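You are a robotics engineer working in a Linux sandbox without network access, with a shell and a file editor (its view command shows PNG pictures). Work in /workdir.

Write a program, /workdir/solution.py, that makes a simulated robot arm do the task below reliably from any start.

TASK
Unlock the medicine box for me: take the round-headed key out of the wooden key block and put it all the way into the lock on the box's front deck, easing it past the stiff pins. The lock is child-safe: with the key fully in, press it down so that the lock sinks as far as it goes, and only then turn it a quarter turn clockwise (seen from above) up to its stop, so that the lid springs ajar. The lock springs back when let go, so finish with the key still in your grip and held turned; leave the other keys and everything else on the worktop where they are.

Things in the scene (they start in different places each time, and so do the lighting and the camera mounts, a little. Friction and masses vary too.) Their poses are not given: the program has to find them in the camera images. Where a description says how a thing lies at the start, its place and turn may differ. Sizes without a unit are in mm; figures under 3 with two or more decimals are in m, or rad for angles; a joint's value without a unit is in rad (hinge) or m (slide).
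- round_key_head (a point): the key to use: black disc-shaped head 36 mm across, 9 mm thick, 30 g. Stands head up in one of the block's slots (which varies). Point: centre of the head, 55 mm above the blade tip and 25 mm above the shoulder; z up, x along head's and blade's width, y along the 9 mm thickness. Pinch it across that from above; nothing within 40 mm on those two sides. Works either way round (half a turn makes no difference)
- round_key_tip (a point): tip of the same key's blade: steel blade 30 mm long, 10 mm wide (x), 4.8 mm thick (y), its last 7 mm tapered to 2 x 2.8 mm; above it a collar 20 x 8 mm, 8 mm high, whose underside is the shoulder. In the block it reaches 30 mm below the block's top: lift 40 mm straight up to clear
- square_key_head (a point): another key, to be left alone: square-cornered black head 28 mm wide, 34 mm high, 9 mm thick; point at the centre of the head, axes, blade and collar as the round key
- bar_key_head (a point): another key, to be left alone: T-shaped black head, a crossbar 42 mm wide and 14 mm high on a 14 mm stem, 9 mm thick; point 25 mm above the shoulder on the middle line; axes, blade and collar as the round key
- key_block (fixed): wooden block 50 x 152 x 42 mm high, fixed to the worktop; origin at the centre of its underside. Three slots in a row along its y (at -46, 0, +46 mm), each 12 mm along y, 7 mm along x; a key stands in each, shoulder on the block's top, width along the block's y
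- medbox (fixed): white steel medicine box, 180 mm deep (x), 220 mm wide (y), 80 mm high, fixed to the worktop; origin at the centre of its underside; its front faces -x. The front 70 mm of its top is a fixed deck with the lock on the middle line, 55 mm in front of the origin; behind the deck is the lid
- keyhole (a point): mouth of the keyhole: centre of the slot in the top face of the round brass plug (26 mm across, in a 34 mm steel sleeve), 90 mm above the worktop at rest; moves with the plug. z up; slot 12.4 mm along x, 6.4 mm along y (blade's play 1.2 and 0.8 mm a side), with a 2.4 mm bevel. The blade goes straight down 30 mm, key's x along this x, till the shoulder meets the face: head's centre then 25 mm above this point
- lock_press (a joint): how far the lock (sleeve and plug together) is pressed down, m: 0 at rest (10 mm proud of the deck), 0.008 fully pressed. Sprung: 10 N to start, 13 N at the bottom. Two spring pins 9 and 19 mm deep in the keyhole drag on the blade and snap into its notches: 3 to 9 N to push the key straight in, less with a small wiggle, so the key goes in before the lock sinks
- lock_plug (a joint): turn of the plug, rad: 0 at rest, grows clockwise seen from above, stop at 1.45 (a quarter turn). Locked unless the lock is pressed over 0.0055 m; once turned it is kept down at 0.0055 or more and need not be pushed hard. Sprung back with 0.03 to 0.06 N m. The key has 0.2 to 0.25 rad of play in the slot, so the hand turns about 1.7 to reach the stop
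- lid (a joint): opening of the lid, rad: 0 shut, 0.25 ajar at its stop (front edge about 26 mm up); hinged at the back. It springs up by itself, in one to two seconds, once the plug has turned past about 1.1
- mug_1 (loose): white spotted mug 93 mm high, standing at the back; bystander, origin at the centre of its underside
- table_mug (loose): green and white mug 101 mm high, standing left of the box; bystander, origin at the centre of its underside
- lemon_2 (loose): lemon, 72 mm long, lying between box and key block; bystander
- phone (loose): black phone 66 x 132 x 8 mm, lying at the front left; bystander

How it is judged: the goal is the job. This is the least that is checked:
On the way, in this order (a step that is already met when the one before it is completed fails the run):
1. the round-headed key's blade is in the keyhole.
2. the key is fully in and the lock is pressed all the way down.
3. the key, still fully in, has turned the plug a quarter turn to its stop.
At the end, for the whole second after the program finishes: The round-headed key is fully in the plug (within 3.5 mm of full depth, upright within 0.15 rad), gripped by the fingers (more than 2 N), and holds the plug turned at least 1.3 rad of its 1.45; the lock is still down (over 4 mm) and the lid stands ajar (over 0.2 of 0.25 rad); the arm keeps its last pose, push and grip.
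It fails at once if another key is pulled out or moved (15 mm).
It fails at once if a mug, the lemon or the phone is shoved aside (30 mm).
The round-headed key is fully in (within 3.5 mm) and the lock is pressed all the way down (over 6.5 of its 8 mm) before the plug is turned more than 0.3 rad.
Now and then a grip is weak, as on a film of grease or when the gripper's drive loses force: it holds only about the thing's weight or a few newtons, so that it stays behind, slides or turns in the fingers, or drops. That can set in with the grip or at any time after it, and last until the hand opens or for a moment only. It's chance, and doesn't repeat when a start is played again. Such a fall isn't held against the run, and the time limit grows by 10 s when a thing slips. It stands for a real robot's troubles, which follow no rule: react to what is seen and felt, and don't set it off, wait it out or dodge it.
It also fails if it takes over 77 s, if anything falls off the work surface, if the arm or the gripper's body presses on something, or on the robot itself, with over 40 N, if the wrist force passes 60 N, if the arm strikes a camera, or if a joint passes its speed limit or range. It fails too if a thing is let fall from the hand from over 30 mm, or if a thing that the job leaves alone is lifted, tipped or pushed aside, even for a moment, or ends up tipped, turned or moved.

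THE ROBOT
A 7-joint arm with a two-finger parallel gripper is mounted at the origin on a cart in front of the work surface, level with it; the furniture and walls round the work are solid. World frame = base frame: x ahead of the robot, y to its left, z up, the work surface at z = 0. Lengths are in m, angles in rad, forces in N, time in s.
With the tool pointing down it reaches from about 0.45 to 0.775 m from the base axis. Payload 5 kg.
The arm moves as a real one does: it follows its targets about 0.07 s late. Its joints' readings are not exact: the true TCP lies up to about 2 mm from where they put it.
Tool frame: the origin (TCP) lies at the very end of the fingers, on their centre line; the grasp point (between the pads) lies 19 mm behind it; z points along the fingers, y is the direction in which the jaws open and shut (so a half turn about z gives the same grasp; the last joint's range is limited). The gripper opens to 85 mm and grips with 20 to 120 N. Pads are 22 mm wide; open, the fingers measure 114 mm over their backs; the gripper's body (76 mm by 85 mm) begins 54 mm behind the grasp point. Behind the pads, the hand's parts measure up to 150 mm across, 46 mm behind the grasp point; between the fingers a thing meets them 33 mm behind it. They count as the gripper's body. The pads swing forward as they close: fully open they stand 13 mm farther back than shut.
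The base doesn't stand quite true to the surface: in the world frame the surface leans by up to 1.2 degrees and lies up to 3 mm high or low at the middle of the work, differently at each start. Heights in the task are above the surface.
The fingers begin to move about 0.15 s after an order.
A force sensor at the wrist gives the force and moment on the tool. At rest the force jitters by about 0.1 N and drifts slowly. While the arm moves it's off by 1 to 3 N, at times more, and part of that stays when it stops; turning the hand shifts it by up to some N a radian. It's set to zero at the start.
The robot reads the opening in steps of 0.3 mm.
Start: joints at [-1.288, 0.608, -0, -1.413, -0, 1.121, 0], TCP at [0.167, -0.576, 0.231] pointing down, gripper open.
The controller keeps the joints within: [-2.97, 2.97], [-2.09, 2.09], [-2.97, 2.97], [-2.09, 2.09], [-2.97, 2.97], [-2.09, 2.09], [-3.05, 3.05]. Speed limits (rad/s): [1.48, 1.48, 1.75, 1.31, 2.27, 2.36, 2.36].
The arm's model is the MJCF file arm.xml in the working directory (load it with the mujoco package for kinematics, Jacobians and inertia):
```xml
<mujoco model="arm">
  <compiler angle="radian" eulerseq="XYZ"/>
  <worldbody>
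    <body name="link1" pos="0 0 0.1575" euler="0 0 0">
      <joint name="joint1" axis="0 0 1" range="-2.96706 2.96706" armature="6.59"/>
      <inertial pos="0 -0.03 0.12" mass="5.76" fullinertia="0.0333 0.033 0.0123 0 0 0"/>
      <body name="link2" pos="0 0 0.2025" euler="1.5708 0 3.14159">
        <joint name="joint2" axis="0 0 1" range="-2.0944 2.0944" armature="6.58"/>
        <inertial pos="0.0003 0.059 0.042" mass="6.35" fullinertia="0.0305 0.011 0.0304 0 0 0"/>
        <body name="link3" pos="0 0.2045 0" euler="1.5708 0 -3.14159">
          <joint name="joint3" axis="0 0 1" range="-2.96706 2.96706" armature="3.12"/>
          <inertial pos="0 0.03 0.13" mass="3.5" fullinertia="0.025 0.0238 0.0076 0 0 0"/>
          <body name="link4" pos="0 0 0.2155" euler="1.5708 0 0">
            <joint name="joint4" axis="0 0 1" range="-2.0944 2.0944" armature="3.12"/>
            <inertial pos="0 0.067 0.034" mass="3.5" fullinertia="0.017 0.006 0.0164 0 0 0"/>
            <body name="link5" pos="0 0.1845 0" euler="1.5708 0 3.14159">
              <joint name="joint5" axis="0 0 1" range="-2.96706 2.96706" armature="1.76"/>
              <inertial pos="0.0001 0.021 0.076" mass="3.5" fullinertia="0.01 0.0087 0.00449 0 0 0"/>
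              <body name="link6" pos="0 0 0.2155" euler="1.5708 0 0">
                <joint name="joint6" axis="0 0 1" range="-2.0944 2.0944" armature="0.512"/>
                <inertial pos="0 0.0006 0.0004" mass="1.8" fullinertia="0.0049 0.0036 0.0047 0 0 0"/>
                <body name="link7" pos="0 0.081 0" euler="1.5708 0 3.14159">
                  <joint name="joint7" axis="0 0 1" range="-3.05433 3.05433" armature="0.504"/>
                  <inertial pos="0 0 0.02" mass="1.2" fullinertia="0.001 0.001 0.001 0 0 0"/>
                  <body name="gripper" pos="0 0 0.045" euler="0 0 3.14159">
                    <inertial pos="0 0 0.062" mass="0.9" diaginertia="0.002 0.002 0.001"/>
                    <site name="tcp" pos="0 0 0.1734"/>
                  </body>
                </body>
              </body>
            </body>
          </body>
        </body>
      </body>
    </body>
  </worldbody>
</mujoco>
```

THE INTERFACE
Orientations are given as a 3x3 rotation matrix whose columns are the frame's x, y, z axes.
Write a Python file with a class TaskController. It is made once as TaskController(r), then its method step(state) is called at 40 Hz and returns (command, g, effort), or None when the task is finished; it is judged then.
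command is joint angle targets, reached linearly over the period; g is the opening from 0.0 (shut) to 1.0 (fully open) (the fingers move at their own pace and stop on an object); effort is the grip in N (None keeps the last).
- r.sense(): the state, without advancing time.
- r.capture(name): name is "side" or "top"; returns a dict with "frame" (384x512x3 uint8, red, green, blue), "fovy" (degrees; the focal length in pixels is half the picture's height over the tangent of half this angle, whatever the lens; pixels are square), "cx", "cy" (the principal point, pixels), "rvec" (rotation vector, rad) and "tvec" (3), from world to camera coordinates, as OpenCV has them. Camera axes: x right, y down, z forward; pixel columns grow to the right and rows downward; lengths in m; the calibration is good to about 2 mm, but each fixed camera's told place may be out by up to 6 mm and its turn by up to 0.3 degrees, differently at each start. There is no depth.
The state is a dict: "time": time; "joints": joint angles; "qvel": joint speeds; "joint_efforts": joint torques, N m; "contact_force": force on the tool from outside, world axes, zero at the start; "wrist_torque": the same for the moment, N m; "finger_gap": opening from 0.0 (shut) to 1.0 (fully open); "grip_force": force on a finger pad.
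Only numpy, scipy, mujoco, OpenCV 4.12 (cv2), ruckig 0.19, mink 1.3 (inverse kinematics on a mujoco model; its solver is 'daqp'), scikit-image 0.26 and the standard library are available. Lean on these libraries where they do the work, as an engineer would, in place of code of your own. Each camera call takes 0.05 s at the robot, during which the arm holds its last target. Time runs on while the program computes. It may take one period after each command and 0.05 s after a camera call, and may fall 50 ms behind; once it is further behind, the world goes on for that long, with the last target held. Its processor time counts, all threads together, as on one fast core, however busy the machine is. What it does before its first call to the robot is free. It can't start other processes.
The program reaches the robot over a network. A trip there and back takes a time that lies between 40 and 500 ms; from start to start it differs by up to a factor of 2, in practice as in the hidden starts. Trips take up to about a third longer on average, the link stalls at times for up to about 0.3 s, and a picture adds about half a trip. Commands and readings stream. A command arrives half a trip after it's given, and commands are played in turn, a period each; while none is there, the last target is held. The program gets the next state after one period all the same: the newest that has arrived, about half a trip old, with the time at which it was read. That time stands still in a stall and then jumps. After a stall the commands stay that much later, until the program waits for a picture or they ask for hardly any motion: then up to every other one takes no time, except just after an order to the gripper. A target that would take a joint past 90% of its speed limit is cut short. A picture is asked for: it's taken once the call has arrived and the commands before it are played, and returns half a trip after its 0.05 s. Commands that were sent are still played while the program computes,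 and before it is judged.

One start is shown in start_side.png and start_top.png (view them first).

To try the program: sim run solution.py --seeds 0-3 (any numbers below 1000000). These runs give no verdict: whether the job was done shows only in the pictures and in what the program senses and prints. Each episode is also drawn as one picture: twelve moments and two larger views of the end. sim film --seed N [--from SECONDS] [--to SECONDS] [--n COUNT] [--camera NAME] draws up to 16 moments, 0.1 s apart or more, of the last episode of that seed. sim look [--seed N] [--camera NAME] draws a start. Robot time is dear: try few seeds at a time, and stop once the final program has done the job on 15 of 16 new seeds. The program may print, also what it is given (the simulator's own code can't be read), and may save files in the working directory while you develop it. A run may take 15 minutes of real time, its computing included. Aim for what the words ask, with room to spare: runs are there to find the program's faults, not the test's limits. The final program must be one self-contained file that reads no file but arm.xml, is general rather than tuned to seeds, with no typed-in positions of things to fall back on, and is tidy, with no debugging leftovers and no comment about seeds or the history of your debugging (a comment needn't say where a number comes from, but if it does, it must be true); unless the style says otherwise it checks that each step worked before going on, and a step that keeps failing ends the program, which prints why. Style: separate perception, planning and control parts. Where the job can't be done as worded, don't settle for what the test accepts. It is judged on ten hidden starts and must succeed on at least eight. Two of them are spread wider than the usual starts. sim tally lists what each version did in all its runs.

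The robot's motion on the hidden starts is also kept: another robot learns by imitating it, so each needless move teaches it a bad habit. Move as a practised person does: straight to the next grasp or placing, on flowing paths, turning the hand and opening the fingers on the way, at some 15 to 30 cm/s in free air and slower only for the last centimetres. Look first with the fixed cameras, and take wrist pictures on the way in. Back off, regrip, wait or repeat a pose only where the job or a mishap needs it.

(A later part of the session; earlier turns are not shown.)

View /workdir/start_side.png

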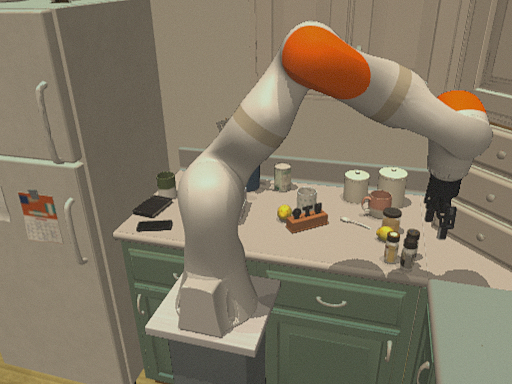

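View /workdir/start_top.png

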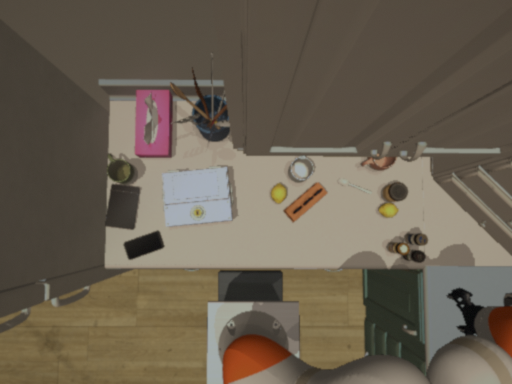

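```bash
cd /workdir; cat > dev/ctl0.py <<'E'

import mujoco, mink, ruckig, pickle
DT = 0.025
DOWN = np.diag([1.0, -1.0, -1.0])

def look(robot):
    shots = robot.capture("top"), robot.capture("side")
    top, side = map(View, shots)
    S = Surface(surface_lean(side), np.array([0.5, 0.0]))
    register_on_cart(top, S); im = balanced(top, S)
    o, y = find_block(top, im, S); sl = find_round_key(side, S, o, y); l, ly = find_lock(top, im, S)
    return S, S.place(o, y, [0, sl, BLOCK_HEIGHT]), y, l, ly, shots

class Arm:
    def __init__(s):
        s.m = mujoco.MjModel.from_xml_path("arm.xml"); s.c = mink.Configuration(s.m); s.d = mujoco.MjData(s.m)
        s.task = mink.FrameTask("tcp", "site", 1.0, 0.5)
        s.post = mink.PostureTask(s.m, np.array([0, 0, .1, 0, 0, 0, 0])); s.post.set_target(np.zeros(7))
    def fk(s, q):
        s.d.qpos[:] = q; mujoco.mj_kinematics(s.m, s.d)
        return s.d.site_xpos[0].copy(), s.d.site_xmat[0].reshape(3, 3).copy()
    def ik(s, p, R):
        s.task.set_target(mink.SE3.from_rotation_and_translation(mink.SO3.from_matrix(R), p))
        for _ in range(3):
            s.c.integrate_inplace(mink.solve_ik(s.c, [s.task, s.post], 1.0, "daqp", 1e-8), 1.0)
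        return s.c.q.copy()

class TaskController:
    def __init__(s, r):
        s.arm = Arm(); s.r = r
        s.S, s.key, s.ky, s.lock, s.ly, s.shots = look(r)
        st = r.sense(); s.arm.c.update(st['joints'])
        p, R = s.arm.fk(st['joints']); s.x = np.r_[p, np.arctan2(R[1, 0], R[0, 0]), 0]
        print('start', s.x, s.key, s.ky, s.lock, s.ly, s.S.normal)
        s.g = 0.4; s.eff = 60; s.log = []; s.tag = ''; s.job = s.run()
    def step(s, st):
        s.st = st; s.p, s.R = s.arm.fk(st['joints'])
        try: next(s.job)
        except StopIteration:
            pickle.dump((s.log, s.shots), open('data/log0.pkl', 'wb')); return None
        R = cv2.Rodrigues(cv2.Rodrigues(s.S.rotation)[0] * s.x[4])[0] @ rot_z(s.x[3]) @ DOWN
        q = s.arm.ik(s.x[:3], R)
        s.log.append(dict(st, tag=s.tag, x=s.x.copy(), p=s.p, yaw=np.arctan2(s.R[1, 0], s.R[0, 0]), q=q))
        return q, s.g, s.eff
    def go(s, p, yaw, T):
        a = s.x.copy(); b = np.r_[p, yaw, 1]; n = int(T / DT)
        for i in range(1, n + 1):
            u = i / n; s.x = a + (b - a) * (10 * u**3 - 15 * u**4 + 6 * u**5); yield
    def wait(s, T):
        for i in range(int(T / DT)): yield
    def run(s):
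        n = s.S.normal; near = lambda a, b: a + np.pi * np.round((b - a) / np.pi)
        yaw = near(s.ky + np.pi / 2, s.x[3])
        s.tag = 'go'; yield from s.go(s.key + .14 * n, yaw, 2.2)
        s.tag = 'down'; yield from s.go(s.key + .016 * n, yaw, 1.2); yield from s.wait(.4)
        F0 = s.st['contact_force'].copy()
        s.tag = 'close'; s.g = 0; yield from s.wait(1.2)
        s.tag = 'centre'
        for i in range(30):
            f = s.st['contact_force'] - F0; s.x[:2] += np.clip(f[:2] * .0002, -.004, .004) * DT; yield
        s.tag = 'lift'; yield from s.go(s.x[:3] + .115 * n, yaw, 1.2)
        yaw = near(s.ly, s.x[3] + .5)
        s.tag = 'carry'; yield from s.go(s.lock + .075 * n, yaw, 2.0)
        yield from s.go(s.lock + .055 * n, yaw, .6); yield from s.wait(.4)
        F0 = s.st['contact_force'].copy(); s.tag = 'insert'
        for i in range(500):
            f = s.st['contact_force'] - F0; s.x[:2] += np.clip(f[:2] * .0002, -.004, .004) * DT
            s.x[:3] -= n * DT * (.01 if f[2] < 8 else .004); yield
            if f[2] > 18: break
        s.tag = 'hold'; yield from s.wait(.5)
        if (s.p - s.lock) @ n > .016: print('not in'); return
        s.tag = 'turn'; T0 = s.st['wrist_torque'].copy(); y0 = s.x[3]
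        while y0 - s.x[3] < 1.9:
            f = s.st['contact_force'] - F0; s.x[:2] += np.clip(f[:2] * .0002, -.004, .004) * DT
            s.x[3] -= DT * (.8 if y0 - s.x[3] < 1.4 else .2); yield
            if abs(s.st['wrist_torque'][2] - T0[2]) > .4: break
        s.tag = 'end'; yield from s.wait(1.5)
E
cat dev/perc.py dev/ctl0.py > dev/try0.py; sim run dev/try0.py --seeds 0
cat > dev/show.py <<'E'
import pickle,sys,numpy as np
np.set_printoptions(linewidth=220,precision=2,suppress=True,sign=' ',floatmode='fixed')
log=pickle.load(open(sys.argv[1],'rb'))[0];k=int(sys.argv[2]);tags=sys.argv[3:]
for i,l in enumerate(log):
    if i%k==0 and (not tags or l['tag'] in tags): print(f"{l['time']:6.2f} {l['tag']:7s}",l['x'][:3]*1e3,(l['p']-l['x'][:3])*1e3,f"{l['x'][3]:.3f} {l['yaw']:.3f}",l['contact_force'],l['wrist_torque'],f"{l['finger_gap']*85:.1f} {l['grip_force']:.0f}")
E
python dev/show.py data/log0.pkl 4
```

```text
seed 0: ran (24.27 s, 0.16 s of it while the program computed)
  peaks (forces smoothed over 0.04 s; joint_speed as a share of its limit): {'wrist_N': 52.88, 'joint_speed': 0.57}
  printed:
    start [ 0.16738445 -0.57613867  0.23129589 -1.28803955  0.        ] [ 0.45302869 -0.30343169  0.03813953] 0.04721551051640581 [0.43142076 0.11651304 0.09216131] -0.2515926535898547 [ 0.00781383 -0.01394835  0.99987219]
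seed 0 drawn, picture: /workdir/pics/film_21_0.png
1 run
  0.59 go      [ 167.39 -576.13  231.30] [-0.00 -0.00  0.00] -1.288 -1.288 [-0.07  0.10 -0.08] [ 0.02 -0.01 -0.00] 85.1 0
  0.69 go      [ 167.87 -575.68  231.21] [-0.44 -0.47  0.11] -1.288 -1.288 [-0.08 -0.00  0.02] [-0.01  0.01  0.00] 85.1 0
  0.80 go      [ 170.00 -573.67  230.81] [-2.58 -2.49  0.52] -1.290 -1.288 [-0.16 -0.00  0.06] [-0.00 -0.00  0.01] 85.1 0
  0.90 go      [ 174.70 -569.23  229.94] [-6.99 -6.64  1.29] -1.294 -1.288 [-0.15 -0.29 -0.05] [-0.01 -0.00  0.01] 83.7 0
  0.98 go      [ 182.53 -561.84  228.49] [-13.84 -13.06   2.58] -1.300 -1.289 [-0.66 -0.57 -0.20] [-0.02  0.03 -0.00] 72.9 0
  1.08 go      [ 193.73 -551.26  226.41] [-21.78 -20.51   4.00] -1.310 -1.292 [-0.77 -0.27  0.25] [-0.02  0.04 -0.00] 58.7 0
  1.20 go      [ 208.30 -537.51  223.71] [-28.78 -27.14   5.32] -1.322 -1.298 [-0.23 -0.21 -0.12] [-0.03  0.02 -0.00] 41.1 0
  1.30 go      [ 225.96 -520.82  220.43] [-36.41 -34.37   6.72] -1.336 -1.307 [-1.37 -0.87 -0.09] [-0.04  0.03  0.00] 34.0 0
  1.40 go      [ 246.30 -501.63  216.66] [-43.34 -40.90   8.01] -1.353 -1.318 [-0.50  0.23 -0.24] [-0.04  0.04 -0.00] 34.0 0
  1.50 go      [ 268.70 -480.47  212.51] [-49.09 -46.38   9.08] -1.371 -1.331 [-0.05  0.05  0.02] [-0.03  0.03  0.00] 34.0 0
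  1.60 go      [ 292.48 -458.01  208.10] [-53.35 -50.45   9.90] -1.391 -1.347 [-0.03  0.16  0.37] [-0.04  0.01 -0.00] 34.0 0
  1.69 go      [ 316.86 -434.99  203.58] [-57.86 -54.71  10.70] -1.411 -1.364 [ 0.26 -0.83 -0.37] [-0.02  0.00 -0.01] 34.0 0
  1.80 go      [ 341.04 -412.16  199.09] [-56.72 -53.75  10.56] -1.431 -1.384 [-0.12  0.16 -0.23] [-0.02 -0.02 -0.01] 34.0 0
  1.89 go      [ 364.22 -390.27  194.79] [-57.73 -54.64  10.73] -1.450 -1.402 [ 1.79 -0.26  0.25] [-0.02 -0.04 -0.00] 34.0 0
  2.00 go      [ 385.68 -370.02  190.81] [-52.83 -50.02   9.83] -1.467 -1.424 [ 1.29 -0.29  0.23] [-0.00 -0.05  0.01] 34.0 0
  2.10 go      [ 404.74 -352.01  187.28] [-48.24 -45.78   9.03] -1.483 -1.443 [ 1.37 -0.06  0.77] [-0.00 -0.07  0.00] 34.0 0
  2.20 go      [ 420.90 -336.75  184.28] [-42.32 -40.05   7.89] -1.496 -1.461 [ 0.85 -0.32  0.06] [ 0.02 -0.06  0.01] 34.0 0
  2.30 go      [ 433.80 -324.57  181.89] [-35.31 -33.39   6.56] -1.507 -1.478 [ 2.01  0.83  0.46] [ 0.01 -0.09  0.01] 34.0 0
  2.40 go      [ 443.31 -315.60  180.13] [-27.63 -26.13   5.16] -1.515 -1.492 [ 2.26  0.02 -0.63] [-0.00 -0.10 -0.01] 34.0 0
  2.50 go      [ 449.52 -309.73  178.98] [-19.81 -18.71   3.69] -1.520 -1.503 [ 2.03  0.05 -0.33] [ 0.01 -0.11 -0.01] 34.0 0
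  2.60 go      [ 452.85 -306.59  178.36] [-12.47 -11.74   2.31] -1.523 -1.512 [ 2.19 -0.37 -0.17] [ 0.01 -0.11 -0.01] 34.0 0
  2.70 go      [ 454.01 -305.49  178.14] [-6.35 -5.94  1.17] -1.523 -1.518 [ 2.34  0.33 -0.49] [ 0.01 -0.10 -0.00] 34.0 0
  2.80 down    [ 454.12 -305.38  178.11] [-2.18 -2.00  0.42] -1.524 -1.521 [ 2.60 -0.14 -0.45] [-0.00 -0.08  0.01] 34.0 0
  2.90 down    [ 454.11 -305.37  176.86] [-0.31 -0.30  1.33] -1.524 -1.523 [ 2.29 -0.47  0.01] [-0.01 -0.09 -0.01] 34.0 0
  2.99 down    [ 454.07 -305.30  171.73] [ 0.09 -0.05  6.39] -1.524 -1.523 [ 1.90 -0.56 -0.08] [-0.03 -0.07 -0.02] 34.0 0
  3.10 down    [ 453.99 -305.15  161.57] [ 0.16 -0.26 15.95] -1.524 -1.524 [ 2.05 -0.32  0.74] [-0.03 -0.07 -0.01] 34.0 0
  3.20 down    [ 453.88 -304.95  146.68] [ 0.31 -0.47 27.22] -1.524 -1.524 [ 1.69 -0.81  1.06] [-0.04 -0.09 -0.02] 34.0 0
  3.30 down    [ 453.73 -304.69  128.40] [ 0.34 -0.58 37.07] -1.524 -1.524 [ 1.87 -0.76  0.93] [-0.02 -0.06  0.01] 34.0 0
  3.39 down    [ 453.58 -304.42  108.73] [ 0.47 -0.70 44.70] -1.524 -1.524 [ 1.53 -0.81  1.24] [-0.03 -0.08 -0.01] 34.0 0
  3.49 down    [ 453.43 -304.15   89.90] [ 0.46 -0.71 46.56] -1.524 -1.524 [ 2.07 -0.10  0.18] [-0.03 -0.05 -0.01] 34.0 0
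  3.60 down    [ 453.31 -303.93   74.01] [ 0.39 -0.63 41.53] -1.524 -1.524 [ 1.40 -0.45 -0.66] [-0.05 -0.08 -0.01] 34.0 0
  3.70 down    [ 453.22 -303.77   62.59] [ 0.33 -0.46 33.64] -1.524 -1.524 [ 1.93 -0.99  0.00] [-0.04 -0.08 -0.00] 34.0 0
  3.80 down    [ 453.17 -303.68   56.25] [ 0.16 -0.27 22.91] -1.524 -1.524 [ 2.19 -0.82 -0.41] [-0.04 -0.08  0.00] 34.0 0
  3.90 down    [ 453.15 -303.66   54.23] [-0.03 -0.07 11.84] -1.524 -1.524 [ 2.05 -0.87 -1.50] [-0.04 -0.09  0.01] 34.0 0
  3.99 down    [ 453.15 -303.65   54.14] [-0.08  0.02  4.33] -1.524 -1.524 [ 1.76 -0.07 -0.68] [-0.04 -0.08 -0.00] 34.0 0
  4.11 down    [ 453.15 -303.65   54.14] [-0.10  0.05  0.32] -1.524 -1.524 [ 1.98 -0.52 -0.38] [-0.04 -0.09  0.00] 34.0 0
  4.20 down    [ 453.15 -303.65   54.14] [-0.05  0.03 -0.04] -1.524 -1.524 [ 1.93 -0.50  0.07] [-0.02 -0.08  0.01] 34.0 0
  4.30 down    [ 453.15 -303.65   54.14] [-0.02 -0.03 -0.01] -1.524 -1.524 [ 1.95 -0.51  0.14] [-0.04 -0.08  0.00] 34.0 0
  4.40 close   [ 453.15 -303.65   54.14] [-0.02 -0.00 -0.00] -1.524 -1.524 [ 1.84 -0.48  0.17] [-0.04 -0.06 -0.02] 34.0 0
  4.50 close   [ 453.15 -303.65   54.14] [-0.03 -0.04  0.01] -1.524 -1.524 [ 1.99 -0.50  0.10] [-0.03 -0.07 -0.00] 34.0 0
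  4.60 close   [ 453.15 -303.65   54.14] [ 0.01  0.02  0.01] -1.524 -1.524 [ 1.98 -0.45  0.05] [-0.04 -0.07 -0.00] 34.0 0
  4.70 close   [ 453.15 -303.65   54.14] [-0.04  0.03 -0.02] -1.524 -1.524 [ 1.91 -0.44 -0.01] [-0.03 -0.08  0.00] 31.5 0
  4.80 close   [ 453.15 -303.65   54.14] [ 0.00  0.01  0.01] -1.524 -1.524 [ 1.99 -0.46 -0.03] [-0.01 -0.07  0.00] 17.0 0
  4.89 close   [ 453.15 -303.65   54.14] [ 0.85 -0.07  0.18] -1.524 -1.523 [ 9.34 -0.23 -1.94] [ 0.03 -1.78 -0.05] 7.9 61
  5.01 close   [ 453.15 -303.65   54.14] [ 0.82 -0.08  0.17] -1.524 -1.523 [10.20 -0.11 -1.61] [ 0.05 -2.04 -0.03] 7.9 61
  5.10 close   [ 453.15 -303.65   54.14] [ 0.82 -0.05  0.17] -1.524 -1.523 [10.18 -0.11 -1.64] [ 0.05 -2.04 -0.04] 7.9 61
  5.20 close   [ 453.15 -303.65   54.14] [ 0.80 -0.05  0.17] -1.524 -1.523 [10.08 -0.05 -1.66] [ 0.07 -2.04 -0.06] 7.9 61
  5.30 close   [ 453.15 -303.65   54.14] [ 0.80 -0.07  0.18] -1.524 -1.523 [10.17  0.00 -1.63] [ 0.06 -2.02 -0.05] 7.9 61
  5.39 close   [ 453.15 -303.65   54.14] [ 0.78 -0.05  0.16] -1.524 -1.523 [10.06 -0.05 -1.50] [ 0.05 -2.02 -0.05] 7.9 61
  5.50 close   [ 453.15 -303.65   54.14] [ 0.76 -0.07  0.18] -1.524 -1.523 [10.00 -0.06 -1.60] [ 0.06 -2.00 -0.05] 7.9 61
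  5.60 centre  [ 453.28 -303.65   54.14] [ 0.65 -0.06  0.16] -1.524 -1.523 [ 9.98 -0.15 -1.51] [ 0.08 -2.00 -0.05] 7.9 61
  5.69 centre  [ 453.44 -303.64   54.14] [ 0.50 -0.06  0.17] -1.524 -1.523 [10.01 -0.02 -1.41] [ 0.08 -2.01 -0.04] 7.9 61
  5.80 centre  [ 453.59 -303.63   54.14] [ 0.36 -0.08  0.16] -1.524 -1.523 [ 9.18 -0.11 -1.11] [ 0.03 -1.79 -0.04] 7.9 61
  5.90 centre  [ 453.72 -303.63   54.14] [ 0.31 -0.10  0.17] -1.524 -1.523 [ 7.98 -0.31 -0.20] [ 0.04 -1.51 -0.03] 7.9 61
  5.99 centre  [ 453.83 -303.63   54.14] [ 0.29 -0.07  0.17] -1.524 -1.523 [ 6.96 -0.25  0.32] [-0.01 -1.25 -0.02] 7.9 61
  6.10 centre  [ 453.91 -303.63   54.14] [ 0.18 -0.06  0.11] -1.524 -1.523 [ 5.90 -0.33  0.75] [-0.02 -1.02 -0.04] 7.9 61
  6.21 centre  [ 453.98 -303.63   54.14] [ 0.19 -0.05  0.10] -1.524 -1.524 [ 5.09 -0.54  0.48] [-0.04 -0.84 -0.02] 7.9 61
  6.30 lift    [ 454.03 -303.63   54.15] [ 0.15 -0.06  0.08] -1.524 -1.524 [ 4.60 -0.58  0.33] [-0.03 -0.72 -0.03] 7.9 61
  6.40 lift    [ 454.04 -303.64   55.31] [ 0.19  0.00 -1.10] -1.524 -1.524 [ 4.18 -0.59  0.18] [-0.03 -0.62 -0.01] 7.9 61
  6.49 lift    [ 454.07 -303.71   60.07] [ 0.17  0.05 -5.88] -1.524 -1.524 [ 3.96 -0.53  0.04] [-0.05 -0.55 -0.01] 7.9 61
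  6.60 lift    [ 454.15 -303.84   69.49] [  0.08   0.18 -14.72] -1.524 -1.524 [ 4.43 -0.52 -1.61] [-0.01 -0.70 -0.01] 7.9 61
  6.70 lift    [ 454.25 -304.03   83.30] [ -0.06   0.40 -25.20] -1.524 -1.524 [ 5.00 -0.43 -1.62] [-0.01 -0.70 -0.02] 7.9 61
  6.79 lift    [ 454.39 -304.27  100.25] [ -0.19   0.54 -35.19] -1.524 -1.524 [ 3.53 -0.70 -1.96] [-0.01 -0.49 -0.01] 7.9 61
  6.90 lift    [ 454.53 -304.53  118.49] [ -0.36   0.63 -40.30] -1.524 -1.524 [ 1.62 -0.61 -0.24] [-0.04 -0.07  0.00] 7.9 61
  6.99 lift    [ 454.67 -304.77  135.95] [ -0.40   0.66 -43.19] -1.524 -1.524 [ 2.09 -0.72 -0.55] [-0.03 -0.06 -0.00] 7.9 61
  7.10 lift    [ 454.78 -304.97  150.69] [ -0.31   0.52 -38.52] -1.524 -1.524 [ 2.10 -0.27  0.08] [-0.03 -0.08 -0.00] 7.9 61
  7.20 lift    [ 454.86 -305.12  161.28] [ -0.23   0.41 -31.21] -1.524 -1.524 [ 1.53 -0.54  0.21] [-0.03 -0.07 -0.00] 7.9 61
  7.30 lift    [ 454.91 -305.20  167.17] [ -0.08   0.25 -21.24] -1.524 -1.524 [ 1.78 -0.57  0.19] [-0.03 -0.07 -0.01] 7.9 61
  7.40 lift    [ 454.92 -305.23  169.04] [ -0.01   0.10 -11.01] -1.524 -1.524 [ 1.73 -0.33  1.16] [-0.04 -0.08 -0.00] 7.9 61
  7.50 carry   [ 454.92 -305.17  169.12] [ 0.11 -0.06 -3.55] -1.523 -1.524 [ 1.82 -0.43  0.67] [-0.03 -0.07 -0.01] 7.9 61
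  7.60 carry   [ 454.84 -303.65  169.12] [ 0.15 -1.63 -0.42] -1.519 -1.524 [ 1.91 -0.48  0.03] [-0.05 -0.07 -0.01] 7.9 61
  7.70 carry   [ 454.56 -298.48  169.09] [ 0.40 -6.76  0.06] -1.503 -1.524 [ 1.95 -0.59 -0.45] [-0.03 -0.08  0.01] 7.9 61
  7.79 carry   [ 454.00 -288.19  169.04] [  0.89 -16.34   0.08] -1.472 -1.521 [ 1.94 -0.88 -0.41] [-0.07 -0.08 -0.01] 7.9 61
  7.90 carry   [ 453.12 -272.03  168.97] [  1.49 -28.60   0.08] -1.423 -1.510 [ 1.90 -1.13 -0.02] [-0.08 -0.08  0.00] 7.9 61
  8.00 carry   [ 451.91 -249.86  168.86] [  2.26 -42.35   0.18] -1.356 -1.484 [ 1.18 -1.92 -0.29] [-0.11 -0.07 -0.02] 7.9 61
  8.10 carry   [ 450.39 -222.07  168.73] [  3.03 -56.06   0.25] -1.272 -1.441 [ 1.38 -1.64  0.11] [-0.10 -0.05  0.01] 7.9 61
  8.19 carry   [ 448.62 -189.45  168.58] [  3.85 -70.43   0.30] -1.174 -1.386 [ 0.61 -0.64 -0.02] [-0.08 -0.03 -0.01] 7.9 61
  8.30 carry   [ 446.64 -153.16  168.41] [  4.34 -78.91   0.36] -1.064 -1.302 [ 0.80 -1.55 -0.21] [-0.07 -0.03  0.00] 7.9 61
  8.39 carry   [ 444.54 -114.57  168.23] [  4.93 -89.19   0.41] -0.947 -1.217 [-0.42 -1.16  0.65] [-0.05  0.01 -0.00] 7.9 61
  8.50 carry   [442.39 -75.20 168.05] [  5.07 -90.66   0.43] -0.828 -1.102 [-1.76 -0.36 -0.22] [-0.03  0.05 -0.00] 7.9 61
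  8.60 carry   [440.29 -36.60 167.86] [  5.13 -91.31   0.43] -0.711 -0.988 [-2.23 -0.85 -0.90] [-0.02  0.07 -0.01] 7.9 61
  8.70 carry   [438.31  -0.31 167.69] [  5.00 -88.39   0.44] -0.602 -0.869 [-3.74 -1.14  0.21] [-0.03  0.12  0.01] 7.9 61
  8.80 carry   [ 436.54   32.30  167.54] [  4.67 -82.00   0.42] -0.503 -0.751 [-3.94  0.33 -0.74] [ 0.00  0.16  0.02] 7.9 61
  8.90 carry   [ 435.02   60.10  167.41] [  4.13 -72.59   0.36] -0.419 -0.639 [-5.36 -0.93 -0.50] [-0.00  0.18  0.04] 7.9 61
  9.00 carry   [ 433.82   82.26  167.31] [  3.49 -60.79   0.34] -0.352 -0.536 [-6.42 -1.15  0.61] [ 0.00  0.19  0.03] 7.9 61
  9.11 carry   [ 432.94   98.42  167.23] [  2.52 -45.17   0.22] -0.303 -0.440 [-7.71 -0.72 -0.14] [-0.01  0.23  0.04] 7.9 61
  9.21 carry   [ 432.37  108.71  167.18] [  1.75 -31.79   0.15] -0.272 -0.368 [-8.11 -1.69 -1.12] [-0.01  0.26  0.06] 7.9 61
  9.30 carry   [ 432.09  113.89  167.16] [  1.11 -20.45   0.08] -0.256 -0.318 [-7.88 -1.41 -0.75] [-0.02  0.26  0.08] 7.9 61
  9.40 carry   [ 432.01  115.40  167.15] [ 0.53 -9.69  0.04] -0.252 -0.281 [-8.50 -1.59  0.35] [-0.05  0.26  0.05] 7.9 61
  9.45 carry   [ 432.01  115.47  167.04] [ 0.28 -5.73  0.12] -0.252 -0.269 [-7.85 -1.58  0.13] [-0.05  0.27  0.07] 7.9 61
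  9.60 carry   [ 431.99  115.50  164.85] [ 0.04 -0.39  2.32] -0.252 -0.253 [-7.82 -2.34  0.09] [-0.08  0.26  0.06] 7.9 61
  9.69 carry   [ 431.95  115.57  159.57] [ 0.08 -0.12  7.53] -0.252 -0.252 [-7.95 -2.73  0.02] [-0.10  0.26  0.06] 7.9 61
  9.80 carry   [ 431.90  115.66  153.20] [ 0.14 -0.17 12.39] -0.252 -0.252 [-7.99 -2.72  0.61] [-0.13  0.25  0.05] 7.9 61
  9.90 carry   [ 431.86  115.73  148.60] [ 0.14 -0.17 12.88] -0.252 -0.252 [-8.35 -2.53  0.26] [-0.11  0.25  0.06] 7.9 61
  9.98 carry   [ 431.85  115.75  147.17] [ 0.12 -0.13  9.28] -0.252 -0.252 [-8.51 -2.35 -0.48] [-0.11  0.26  0.07] 7.9 61
 10.10 carry   [ 431.85  115.75  147.15] [-0.05 -0.02  2.80] -0.252 -0.251 [-7.73 -2.68 -0.75] [-0.09  0.26  0.05] 7.9 61
 10.20 carry   [ 431.85  115.75  147.15] [-0.10 -0.01  0.26] -0.252 -0.251 [-8.06 -2.64 -0.83] [-0.11  0.27  0.06] 7.9 61
 10.30 carry   [ 431.85  115.75  147.15] [-0.04 -0.02 -0.05] -0.252 -0.252 [-7.96 -2.85 -0.10] [-0.11  0.27  0.06] 7.9 61
 10.38 carry   [ 431.85  115.75  147.15] [-0.03  0.01 -0.02] -0.252 -0.251 [-8.05 -2.82 -0.18] [-0.10  0.26  0.06] 7.9 61
 10.50 insert  [ 431.85  115.76  146.40] [-0.00  0.00  0.75] -0.252 -0.252 [-7.95 -2.73 -0.10] [-0.11  0.25  0.05] 7.9 61
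 10.59 insert  [ 431.84  115.77  145.40] [ 0.01 -0.02  1.74] -0.252 -0.252 [-7.89 -2.73 -0.12] [-0.09  0.26  0.05] 7.9 61
 10.70 insert  [ 431.83  115.78  144.40] [ 0.03 -0.01  2.34] -0.252 -0.252 [-7.73 -2.82  0.14] [-0.10  0.28  0.05] 7.9 61
 10.80 insert  [ 431.82  115.79  143.40] [-0.00 -0.03  2.33] -0.252 -0.252 [-8.21 -2.91 -0.06] [-0.09  0.28  0.05] 7.9 61
 10.89 insert  [ 431.81  115.80  142.40] [ 0.02 -0.03  2.44] -0.252 -0.251 [-7.92 -2.80 -0.03] [-0.10  0.26  0.06] 7.9 61
 11.00 insert  [ 431.81  115.82  141.41] [ 0.01 -0.02  2.34] -0.252 -0.252 [-7.84 -2.72 -0.38] [-0.10  0.25  0.07] 7.9 61
 11.10 insert  [ 431.80  115.83  140.41] [ 0.02 -0.03  2.34] -0.252 -0.252 [-8.01 -2.97 -0.30] [-0.11  0.28  0.05] 7.9 61
 11.18 insert  [ 431.79  115.84  139.41] [ 0.00 -0.00  2.51] -0.252 -0.251 [-8.15 -2.65 -0.40] [-0.10  0.27  0.05] 7.9 61
 11.29 insert  [ 431.77  115.86  138.41] [ 0.02 -0.03  2.41] -0.252 -0.252 [-8.24 -2.82 -0.22] [-0.10  0.26  0.06] 7.9 61
 11.40 insert  [ 431.76  115.87  137.41] [ 0.04 -0.05  2.35] -0.252 -0.252 [-8.09 -2.82 -0.15] [-0.11  0.26  0.06] 7.9 61
 11.51 insert  [ 431.76  115.88  136.41] [ 0.02 -0.05  2.24] -0.252 -0.252 [-7.99 -2.74 -0.40] [-0.11  0.27  0.05] 7.9 61
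 11.59 insert  [ 431.75  115.89  135.41] [ 0.03 -0.03  2.44] -0.252 -0.252 [-8.06 -2.59 -0.02] [-0.11  0.26  0.06] 7.9 61
 11.69 insert  [ 431.74  115.91  134.41] [-0.00 -0.03  2.42] -0.252 -0.252 [-8.11 -2.88  0.09] [-0.10  0.26  0.05] 7.9 61
 11.80 insert  [ 431.73  115.92  133.41] [ 0.04 -0.04  2.35] -0.252 -0.252 [-7.92 -2.69 -0.05] [-0.11  0.26  0.05] 7.9 61
 11.89 insert  [ 431.72  115.93  132.41] [-0.00 -0.03  2.41] -0.252 -0.252 [-7.69 -2.67  0.12] [-0.02  0.25  0.06] 7.9 61
 12.00 insert  [ 431.73  115.97  131.41] [ 0.10  0.06  2.39] -0.252 -0.251 [-7.34 -0.51  0.68] [ 0.51  0.12  0.04] 7.9 61
 12.10 insert  [ 431.74  116.05  130.41] [ 0.16  0.07  2.43] -0.252 -0.251 [-7.11  0.90  1.17] [ 0.85  0.05  0.03] 7.9 61
 12.20 insert  [ 431.75  116.15  129.41] [ 0.19  0.10  2.45] -0.252 -0.251 [-6.80  1.71  1.85] [ 1.08 -0.02  0.04] 7.9 61
 12.29 insert  [ 431.77  116.26  128.41] [ 0.22  0.11  2.55] -0.252 -0.251 [-6.84  2.56  1.90] [ 1.23 -0.06  0.03] 7.9 61
 12.40 insert  [ 431.78  116.39  127.41] [ 0.24  0.11  2.48] -0.252 -0.251 [-6.86  3.18  2.12] [ 1.40 -0.07  0.02] 7.9 61
 12.50 insert  [ 431.82  116.52  126.41] [ 0.33  0.08  2.51] -0.252 -0.251 [-5.10  2.95  3.63] [ 1.32 -0.44  0.03] 7.9 62
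 12.59 insert  [ 431.89  116.64  125.41] [ 0.48  0.07  2.67] -0.252 -0.251 [-3.57  2.28  5.13] [ 1.17 -0.87  0.02] 7.9 62
 12.70 insert  [ 431.99  116.74  124.41] [ 0.60  0.10  2.62] -0.252 -0.251 [-1.77  1.67  1.61] [ 1.04 -1.31  0.01] 7.9 61
 12.80 insert  [ 432.11  116.84  123.41] [ 0.62  0.12  2.63] -0.252 -0.251 [-1.32  1.27  2.46] [ 0.87 -1.43  0.02] 7.9 61
 12.89 insert  [ 432.23  116.92  122.41] [ 0.54  0.10  2.68] -0.252 -0.251 [-1.71  0.68  1.98] [ 0.79 -1.36  0.02] 7.9 61
 13.00 insert  [ 432.35  117.00  121.41] [ 0.49  0.10  2.59] -0.252 -0.251 [-2.01  0.18  1.74] [ 0.68 -1.22  0.02] 7.9 61
 13.10 insert  [ 432.45  117.07  120.41] [ 0.41  0.10  2.57] -0.252 -0.251 [-2.88  0.23  2.96] [ 0.61 -0.99  0.03] 7.9 62
 13.20 insert  [ 432.54  117.14  119.41] [ 0.43  0.08  2.57] -0.252 -0.251 [-3.47 -0.17  2.78] [ 0.53 -0.88  0.04] 7.9 62
 13.28 insert  [ 432.61  117.20  118.41] [ 0.36  0.04  2.70] -0.252 -0.251 [-3.92 -0.54  2.50] [ 0.48 -0.77  0.04] 7.9 62
 13.39 insert  [ 432.69  117.25  117.41] [ 0.38  0.05  2.62] -0.252 -0.252 [-3.60 -0.86  1.81] [ 0.39 -0.80  0.05] 7.9 61
 13.50 insert  [ 432.76  117.30  116.41] [ 0.37  0.05  2.51] -0.252 -0.252 [-3.87 -0.99  1.08] [ 0.31 -0.78  0.05] 7.9 61
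 13.59 insert  [ 432.84  117.35  115.41] [ 0.33  0.05  2.58] -0.252 -0.251 [-3.92 -1.32  1.26] [ 0.25 -0.73  0.04] 7.9 61
 13.71 insert  [ 432.90  117.39  114.41] [ 0.31  0.03  2.40] -0.252 -0.252 [-4.41 -1.57  1.38] [ 0.18 -0.65  0.05] 7.9 61
 13.78 insert  [ 432.97  117.42  113.41] [ 0.29  0.01  2.65] -0.252 -0.252 [-4.55 -1.54  1.51] [ 0.19 -0.59  0.04] 7.9 61
 13.90 insert  [ 433.01  117.46  112.41] [ 0.27  0.02  2.49] -0.252 -0.252 [-5.40 -1.70  2.48] [ 0.15 -0.41  0.05] 7.9 61
 14.00 insert  [ 433.05  117.50  111.41] [ 0.26  0.03  2.48] -0.252 -0.252 [-5.56 -1.52  2.61] [ 0.15 -0.36  0.06] 7.9 61
 14.10 insert  [ 433.09  117.53  110.41] [ 0.24  0.02  2.48] -0.252 -0.252 [-6.07 -1.66  3.41] [ 0.12 -0.22  0.06] 7.9 62
 14.19 insert  [ 433.12  117.57  109.41] [ 0.23  0.03  2.54] -0.252 -0.251 [-6.09 -1.87  2.46] [ 0.12 -0.20  0.04] 7.9 61
 14.30 insert  [ 433.15  117.60  108.41] [ 0.22  0.02  2.47] -0.252 -0.252 [-6.21 -1.74  2.40] [ 0.10 -0.17  0.07] 7.9 61
 14.40 insert  [ 433.18  117.63  107.41] [ 0.20  0.03  2.47] -0.252 -0.252 [-5.96 -2.13  1.14] [ 0.09 -0.20  0.06] 7.9 61
 14.50 insert  [ 433.21  117.66  106.41] [ 0.17 -0.01  2.43] -0.252 -0.252 [-6.04 -1.71  0.54] [ 0.09 -0.20  0.06] 7.9 61
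 14.60 insert  [ 433.23  117.69  105.41] [ 0.15 -0.01  2.41] -0.252 -0.251 [-6.37 -1.80  1.28] [ 0.08 -0.12  0.05] 7.9 61
 14.70 insert  [ 433.26  117.72  104.41] [ 0.16  0.01  2.42] -0.252 -0.252 [-6.68 -1.99  3.25] [ 0.08 -0.08  0.06] 7.9 62
 14.81 insert  [ 433.26  117.72  104.01] [ 0.22  0.04  1.86] -0.252 -0.252 [-7.70 -2.45  9.39] [-0.06  0.26  0.08] 7.9 62
 14.91 insert  [ 433.26  117.73  103.61] [ 0.23  0.05  1.25] -0.252 -0.252 [-8.12 -2.86  9.25] [-0.08  0.29  0.08] 7.9 63
 14.98 insert  [ 433.25  117.73  103.21] [ 0.24  0.07  1.20] -0.252 -0.251 [-8.13 -2.74  9.64] [-0.08  0.30  0.05] 7.9 63
 15.09 insert  [ 433.25  117.74  102.81] [ 0.24  0.07  1.16] -0.252 -0.252 [-8.23 -2.73 10.00] [-0.11  0.34  0.06] 7.9 63
 15.20 insert  [ 433.24  117.74  102.41] [ 0.26  0.08  1.14] -0.252 -0.252 [-8.22 -2.97 10.16] [-0.08  0.34  0.07] 7.9 63
 15.29 insert  [ 433.23  117.74  102.01] [ 0.27  0.06  1.18] -0.252 -0.252 [-8.19 -2.73 10.30] [-0.08  0.32  0.07] 7.9 63
 15.39 insert  [ 433.22  117.74  101.61] [ 0.27  0.08  1.19] -0.252 -0.252 [-8.11 -3.03 10.56] [-0.10  0.34  0.05] 7.9 63
 15.50 insert  [ 433.22  117.75  101.21] [ 0.27  0.07  1.16] -0.252 -0.252 [-8.07 -2.99 10.68] [-0.09  0.33  0.07] 7.9 63
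 15.60 insert  [ 433.21  117.75  100.81] [ 0.29  0.07  1.16] -0.252 -0.252 [-8.03 -3.10 10.86] [-0.08  0.33  0.07] 7.9 63
 15.70 insert  [ 433.21  117.75  100.41] [ 0.30  0.09  1.18] -0.252 -0.252 [-8.03 -2.81 10.96] [-0.08  0.32  0.07] 7.9 63
 15.80 insert  [ 433.21  117.75  100.01] [ 0.27  0.06  1.16] -0.252 -0.252 [-8.01 -2.67 10.97] [-0.07  0.34  0.06] 7.9 63
 15.89 insert  [ 433.21  117.76   99.61] [ 0.28  0.06  1.20] -0.252 -0.252 [-8.01 -2.72 11.17] [-0.06  0.34  0.06] 7.9 63
 16.00 insert  [ 433.20  117.77   99.21] [ 0.29  0.04  1.17] -0.252 -0.252 [-8.08 -2.67 11.48] [-0.08  0.35  0.06] 7.9 63
 16.10 insert  [ 433.20  117.77   98.81] [ 0.29  0.09  1.19] -0.252 -0.251 [-7.95 -2.68 11.65] [-0.08  0.35  0.07] 7.9 63
 16.20 insert  [ 433.19  117.78   98.41] [ 0.32  0.07  1.18] -0.252 -0.252 [-8.09 -2.87 11.54] [-0.07  0.35  0.06] 7.9 63
 16.30 insert  [ 433.19  117.78   98.01] [ 0.28  0.08  1.17] -0.252 -0.252 [-8.04 -2.94 11.81] [-0.08  0.35  0.06] 7.9 63
 16.39 insert  [ 433.18  117.78   97.61] [ 0.30  0.04  1.22] -0.252 -0.252 [-8.26 -2.96 12.05] [-0.08  0.35  0.07] 7.9 63
 16.49 insert  [ 433.17  117.78   97.21] [ 0.35  0.08  1.25] -0.252 -0.252 [-8.57 -3.11 17.56] [-0.14  0.50  0.08] 7.9 64
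 16.60 hold    [ 433.16  117.78   97.11] [ 0.35  0.09  1.17] -0.252 -0.251 [-9.58 -3.51 22.95] [-0.18  0.77  0.08] 7.9 64
 16.70 hold    [ 433.16  117.78   97.11] [ 0.44  0.10  0.98] -0.252 -0.252 [-10.96  -3.97  32.57] [-0.27  1.13  0.08] 7.9 66
 16.80 hold    [ 433.16  117.78   97.11] [ 0.51  0.11  0.77] -0.252 -0.252 [-12.27  -4.57  42.00] [-0.36  1.54  0.10] 7.9 67
 16.90 hold    [ 433.16  117.78   97.11] [ 0.51  0.15  0.74] -0.252 -0.251 [-12.46  -4.17  40.54] [-0.29  1.57  0.10] 7.9 67
 16.98 hold    [ 433.16  117.78   97.11] [ 0.49  0.14  0.73] -0.252 -0.251 [-12.40  -4.17  40.32] [-0.28  1.56  0.11] 7.9 67
 17.09 turn    [ 433.10  117.76   97.11] [ 0.57  0.14  0.72] -0.312 -0.252 [-12.51  -4.25  40.25] [-0.29  1.56  0.10] 7.9 67
 17.20 turn    [ 433.01  117.73   97.11] [ 0.64  0.20  0.72] -0.392 -0.251 [-12.48  -4.32  40.24] [-0.28  1.56  0.11] 7.9 67
 17.29 turn    [ 432.92  117.69   97.11] [ 0.73  0.19  0.74] -0.472 -0.281 [-12.77  -4.71  40.46] [-0.42  1.60  0.16] 7.9 67
 17.39 turn    [ 432.82  117.64   97.11] [ 0.70  0.14  0.72] -0.552 -0.358 [-12.42  -5.03  40.91] [-0.56  1.67  0.14] 7.9 67
 17.50 turn    [ 432.74  117.60   97.11] [ 0.64  0.12  0.71] -0.632 -0.444 [-12.42  -4.93  41.43] [-0.68  1.76  0.15] 7.9 67
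 17.60 turn    [ 432.65  117.56   97.11] [ 0.57  0.11  0.71] -0.712 -0.524 [-12.35  -4.94  41.25] [-0.75  1.85  0.14] 7.9 67
 17.69 turn    [ 432.56  117.52   97.11] [ 0.52  0.05  0.69] -0.792 -0.598 [-12.75  -4.97  42.24] [-0.79  1.94  0.15] 7.9 67
 17.80 turn    [ 432.47  117.47   97.11] [ 0.47  0.07  0.69] -0.872 -0.684 [-12.03  -5.17  43.13] [-0.81  2.06  0.14] 7.9 67
 17.90 turn    [ 432.39  117.43   97.11] [ 0.42  0.03  0.68] -0.952 -0.764 [-12.27  -4.73  43.44] [-0.91  2.23  0.16] 7.9 68
 18.01 turn    [ 432.37  117.35   97.11] [ 0.57 -0.03  0.70] -1.032 -0.851 [-8.81 -6.04 42.24] [-1.30  1.55  0.13] 7.9 67
 18.10 turn    [ 432.35  117.27   97.11] [ 0.48 -0.03  0.73] -1.112 -0.924 [-8.85 -7.43 43.47] [-1.52  1.62  0.17] 7.9 68
 18.21 turn    [ 432.32  117.17   97.11] [ 0.35 -0.01  0.71] -1.192 -1.011 [-9.95 -7.81 44.55] [-1.64  1.97  0.19] 7.9 68
 18.30 turn    [ 432.31  117.05   97.11] [ 0.41 -0.04  0.70] -1.272 -1.084 [ -7.01 -10.01  44.37] [-2.21  1.57  0.17] 7.9 68
 18.39 turn    [ 432.31  116.90   97.11] [ 0.35 -0.06  0.72] -1.352 -1.158 [ -7.94 -10.01  45.97] [-2.29  1.82  0.19] 7.9 68
 18.50 turn    [ 432.30  116.76   97.11] [ 0.20 -0.06  0.69] -1.432 -1.245 [-9.18 -9.86 46.60] [-2.20  2.03  0.18] 7.9 68
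 18.60 turn    [ 432.36  116.61   97.11] [ 0.45  0.00  0.66] -1.512 -1.325 [-4.78 -8.79 40.23] [-2.16  1.09  0.13] 7.9 68
 18.69 turn    [ 432.43  116.48   97.11] [ 0.31  0.01  0.67] -1.592 -1.398 [-4.70 -8.96 41.46] [-2.03  1.37  0.13] 7.9 68
 18.80 turn    [ 432.48  116.37   97.11] [ 0.09 -0.01  0.65] -1.657 -1.484 [-5.63 -7.34 42.60] [-1.68  1.97  0.15] 7.9 68
 18.90 turn    [ 432.50  116.28   97.11] [-0.03 -0.03  0.64] -1.677 -1.564 [-7.58 -8.39 44.12] [-1.74  2.36  0.14] 7.9 68
 19.00 turn    [ 432.49  116.17   97.11] [-0.20 -0.00  0.60] -1.697 -1.640 [-9.68 -8.03 45.89] [-1.40  2.86  0.15] 7.9 68
 19.09 turn    [ 432.45  116.08   97.11] [-0.22  0.04  0.61] -1.717 -1.668 [-10.09  -7.00  46.34] [-1.22  3.03  0.16] 7.9 69
 19.19 turn    [ 432.41  116.01   97.11] [-0.22  0.09  0.60] -1.737 -1.688 [-10.27  -5.62  46.54] [-0.94  3.06  0.15] 7.9 68
 19.30 turn    [ 432.36  115.97   97.11] [-0.21  0.09  0.59] -1.757 -1.710 [-10.63  -4.58  46.35] [-0.63  3.16  0.16] 7.9 69
 19.39 turn    [ 432.31  115.94   97.11] [-0.21  0.08  0.59] -1.777 -1.728 [-10.28  -3.87  46.01] [-0.45  3.16  0.15] 7.9 69
 19.50 turn    [ 432.26  115.92   97.11] [-0.18  0.13  0.62] -1.797 -1.750 [-10.12  -3.24  46.31] [-0.30  3.18  0.15] 7.9 69
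 19.59 turn    [ 432.23  115.92   97.11] [-0.23  0.10  0.60] -1.817 -1.768 [-9.63 -2.72 45.85] [-0.18  3.14  0.16] 7.9 68
 19.70 turn    [ 432.19  115.92   97.11] [-0.26  0.11  0.60] -1.837 -1.790 [-9.83 -2.79 46.02] [-0.10  3.20  0.17] 7.9 68
 19.80 turn    [ 432.15  115.92   97.11] [-0.22  0.11  0.61] -1.857 -1.810 [-10.16  -2.44  46.42] [-0.05  3.21  0.16] 7.9 69
 19.90 turn    [ 432.11  115.92   97.11] [-0.25  0.12  0.59] -1.877 -1.829 [-10.45  -2.58  46.56] [ 0.03  3.29  0.17] 7.9 69
 19.99 turn    [ 432.06  115.93   97.11] [-0.29  0.14  0.60] -1.897 -1.848 [-10.03  -2.36  46.76] [ 0.08  3.34  0.17] 7.9 69
 20.10 turn    [ 432.02  115.93   97.11] [-0.27  0.14  0.62] -1.917 -1.869 [-10.20  -2.40  46.81] [ 0.15  3.37  0.17] 7.9 69
 20.19 turn    [ 431.97  115.95   97.11] [-0.30  0.16  0.59] -1.937 -1.888 [-10.24  -2.05  47.18] [ 0.20  3.43  0.18] 7.9 69
 20.30 turn    [ 431.92  115.96   97.11] [-0.30  0.16  0.59] -1.957 -1.909 [-10.44  -1.76  47.25] [ 0.28  3.48  0.17] 7.9 69
 20.39 turn    [ 431.87  115.98   97.11] [-0.31  0.18  0.61] -1.977 -1.928 [-10.55  -1.78  47.54] [ 0.30  3.52  0.17] 7.9 69
 20.50 turn    [ 431.82  116.02   97.11] [-0.32  0.20  0.59] -1.997 -1.949 [-10.42  -0.78  46.68] [ 0.61  3.53  0.22] 7.9 69
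 20.61 turn    [ 431.77  116.06   97.11] [-0.32  0.19  0.62] -2.017 -1.971 [-10.45  -0.39  47.46] [ 0.67  3.60  0.24] 7.9 69
 20.70 turn    [ 431.72  116.09   97.11] [-0.35  0.19  0.60] -2.037 -1.989 [-10.29  -1.07  47.41] [ 0.49  3.57  0.27] 7.9 69
 20.80 turn    [ 431.66  116.12   97.11] [-0.35  0.17  0.59] -2.057 -2.009 [-10.86  -1.79  47.80] [ 0.41  3.56  0.31] 7.9 69
 20.90 turn    [ 431.61  116.14   97.11] [-0.32  0.20  0.62] -2.077 -2.029 [-10.60  -1.14  47.92] [ 0.55  3.60  0.33] 7.9 69
 21.00 turn    [ 431.56  116.16   97.11] [-0.31  0.21  0.62] -2.097 -2.049 [-10.74  -2.10  48.60] [ 0.35  3.57  0.37] 7.9 69
 21.10 turn    [ 431.51  116.18   97.11] [-0.33  0.20  0.61] -2.117 -2.069 [-10.30  -2.43  48.71] [ 0.37  3.57  0.42] 7.9 69
 21.18 turn    [ 431.46  116.19   97.11] [-0.34  0.23  0.61] -2.137 -2.086 [-10.22  -1.74  48.93] [ 0.48  3.58  0.45] 7.9 69
 21.30 turn    [ 431.41  116.22   97.11] [-0.32  0.22  0.63] -2.157 -2.109 [-10.63  -1.22  49.12] [ 0.55  3.56  0.50] 7.9 69
 21.40 end     [ 431.41  116.22   97.11] [-0.38  0.27  0.62] -2.157 -2.129 [-10.37  -1.45  49.35] [ 0.52  3.55  0.53] 7.9 69
 21.50 end     [ 431.41  116.22   97.11] [-0.44  0.28  0.62] -2.157 -2.149 [-10.58  -1.93  49.96] [ 0.49  3.59  0.56] 7.9 69
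 21.59 end     [ 431.41  116.22   97.11] [-0.43  0.33  0.65] -2.157 -2.155 [-10.19  -2.02  49.54] [ 0.52  3.59  0.56] 7.9 69
 21.69 end     [ 431.41  116.22   97.11] [-0.43  0.28  0.64] -2.157 -2.156 [-10.26  -1.62  49.88] [ 0.51  3.56  0.56] 7.9 69
 21.79 end     [ 431.41  116.22   97.11] [-0.42  0.32  0.65] -2.157 -2.156 [-10.30  -1.80  49.83] [ 0.58  3.58  0.56] 7.9 69
 21.90 end     [ 431.41  116.22   97.11] [-0.45  0.32  0.64] -2.157 -2.156 [-10.19  -2.03  49.67] [ 0.49  3.59  0.56] 7.9 69
 21.99 end     [ 431.41  116.22   97.11] [-0.44  0.29  0.64] -2.157 -2.156 [-10.26  -2.28  50.06] [ 0.48  3.61  0.56] 7.9 69
 22.10 end     [ 431.41  116.22   97.11] [-0.45  0.30  0.64] -2.157 -2.156 [-10.38  -1.91  49.57] [ 0.50  3.58  0.55] 7.9 69
 22.15 end     [ 431.41  116.22   97.11] [-0.44  0.34  0.66] -2.157 -2.156 [-10.51  -1.97  50.03] [ 0.48  3.60  0.56] 7.9 69
 22.15 end     [ 431.41  116.22   97.11] [-0.44  0.34  0.66] -2.157 -2.156 [-10.51  -1.97  50.03] [ 0.48  3.60  0.56] 7.9 69
 22.39 end     [ 431.41  116.22   97.11] [-0.46  0.29  0.63] -2.157 -2.156 [-10.43  -1.91  50.06] [ 0.56  3.61  0.56] 7.9 69
 22.49 end     [ 431.41  116.22   97.11] [-0.43  0.29  0.64] -2.157 -2.156 [-10.43  -1.81  49.54] [ 0.53  3.58  0.56] 7.9 69
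 22.61 end     [ 431.41  116.22   97.11] [-0.46  0.30  0.64] -2.157 -2.156 [-10.56  -2.11  49.79] [ 0.48  3.59  0.54] 7.9 69
 22.70 end     [ 431.41  116.22   97.11] [-0.45  0.30  0.65] -2.157 -2.156 [-10.51  -2.14  49.81] [ 0.47  3.61  0.55] 7.9 69
 22.80 end     [ 431.41  116.22   97.11] [-0.43  0.33  0.66] -2.157 -2.156 [-10.39  -2.03  49.65] [ 0.52  3.60  0.54] 7.9 69
```

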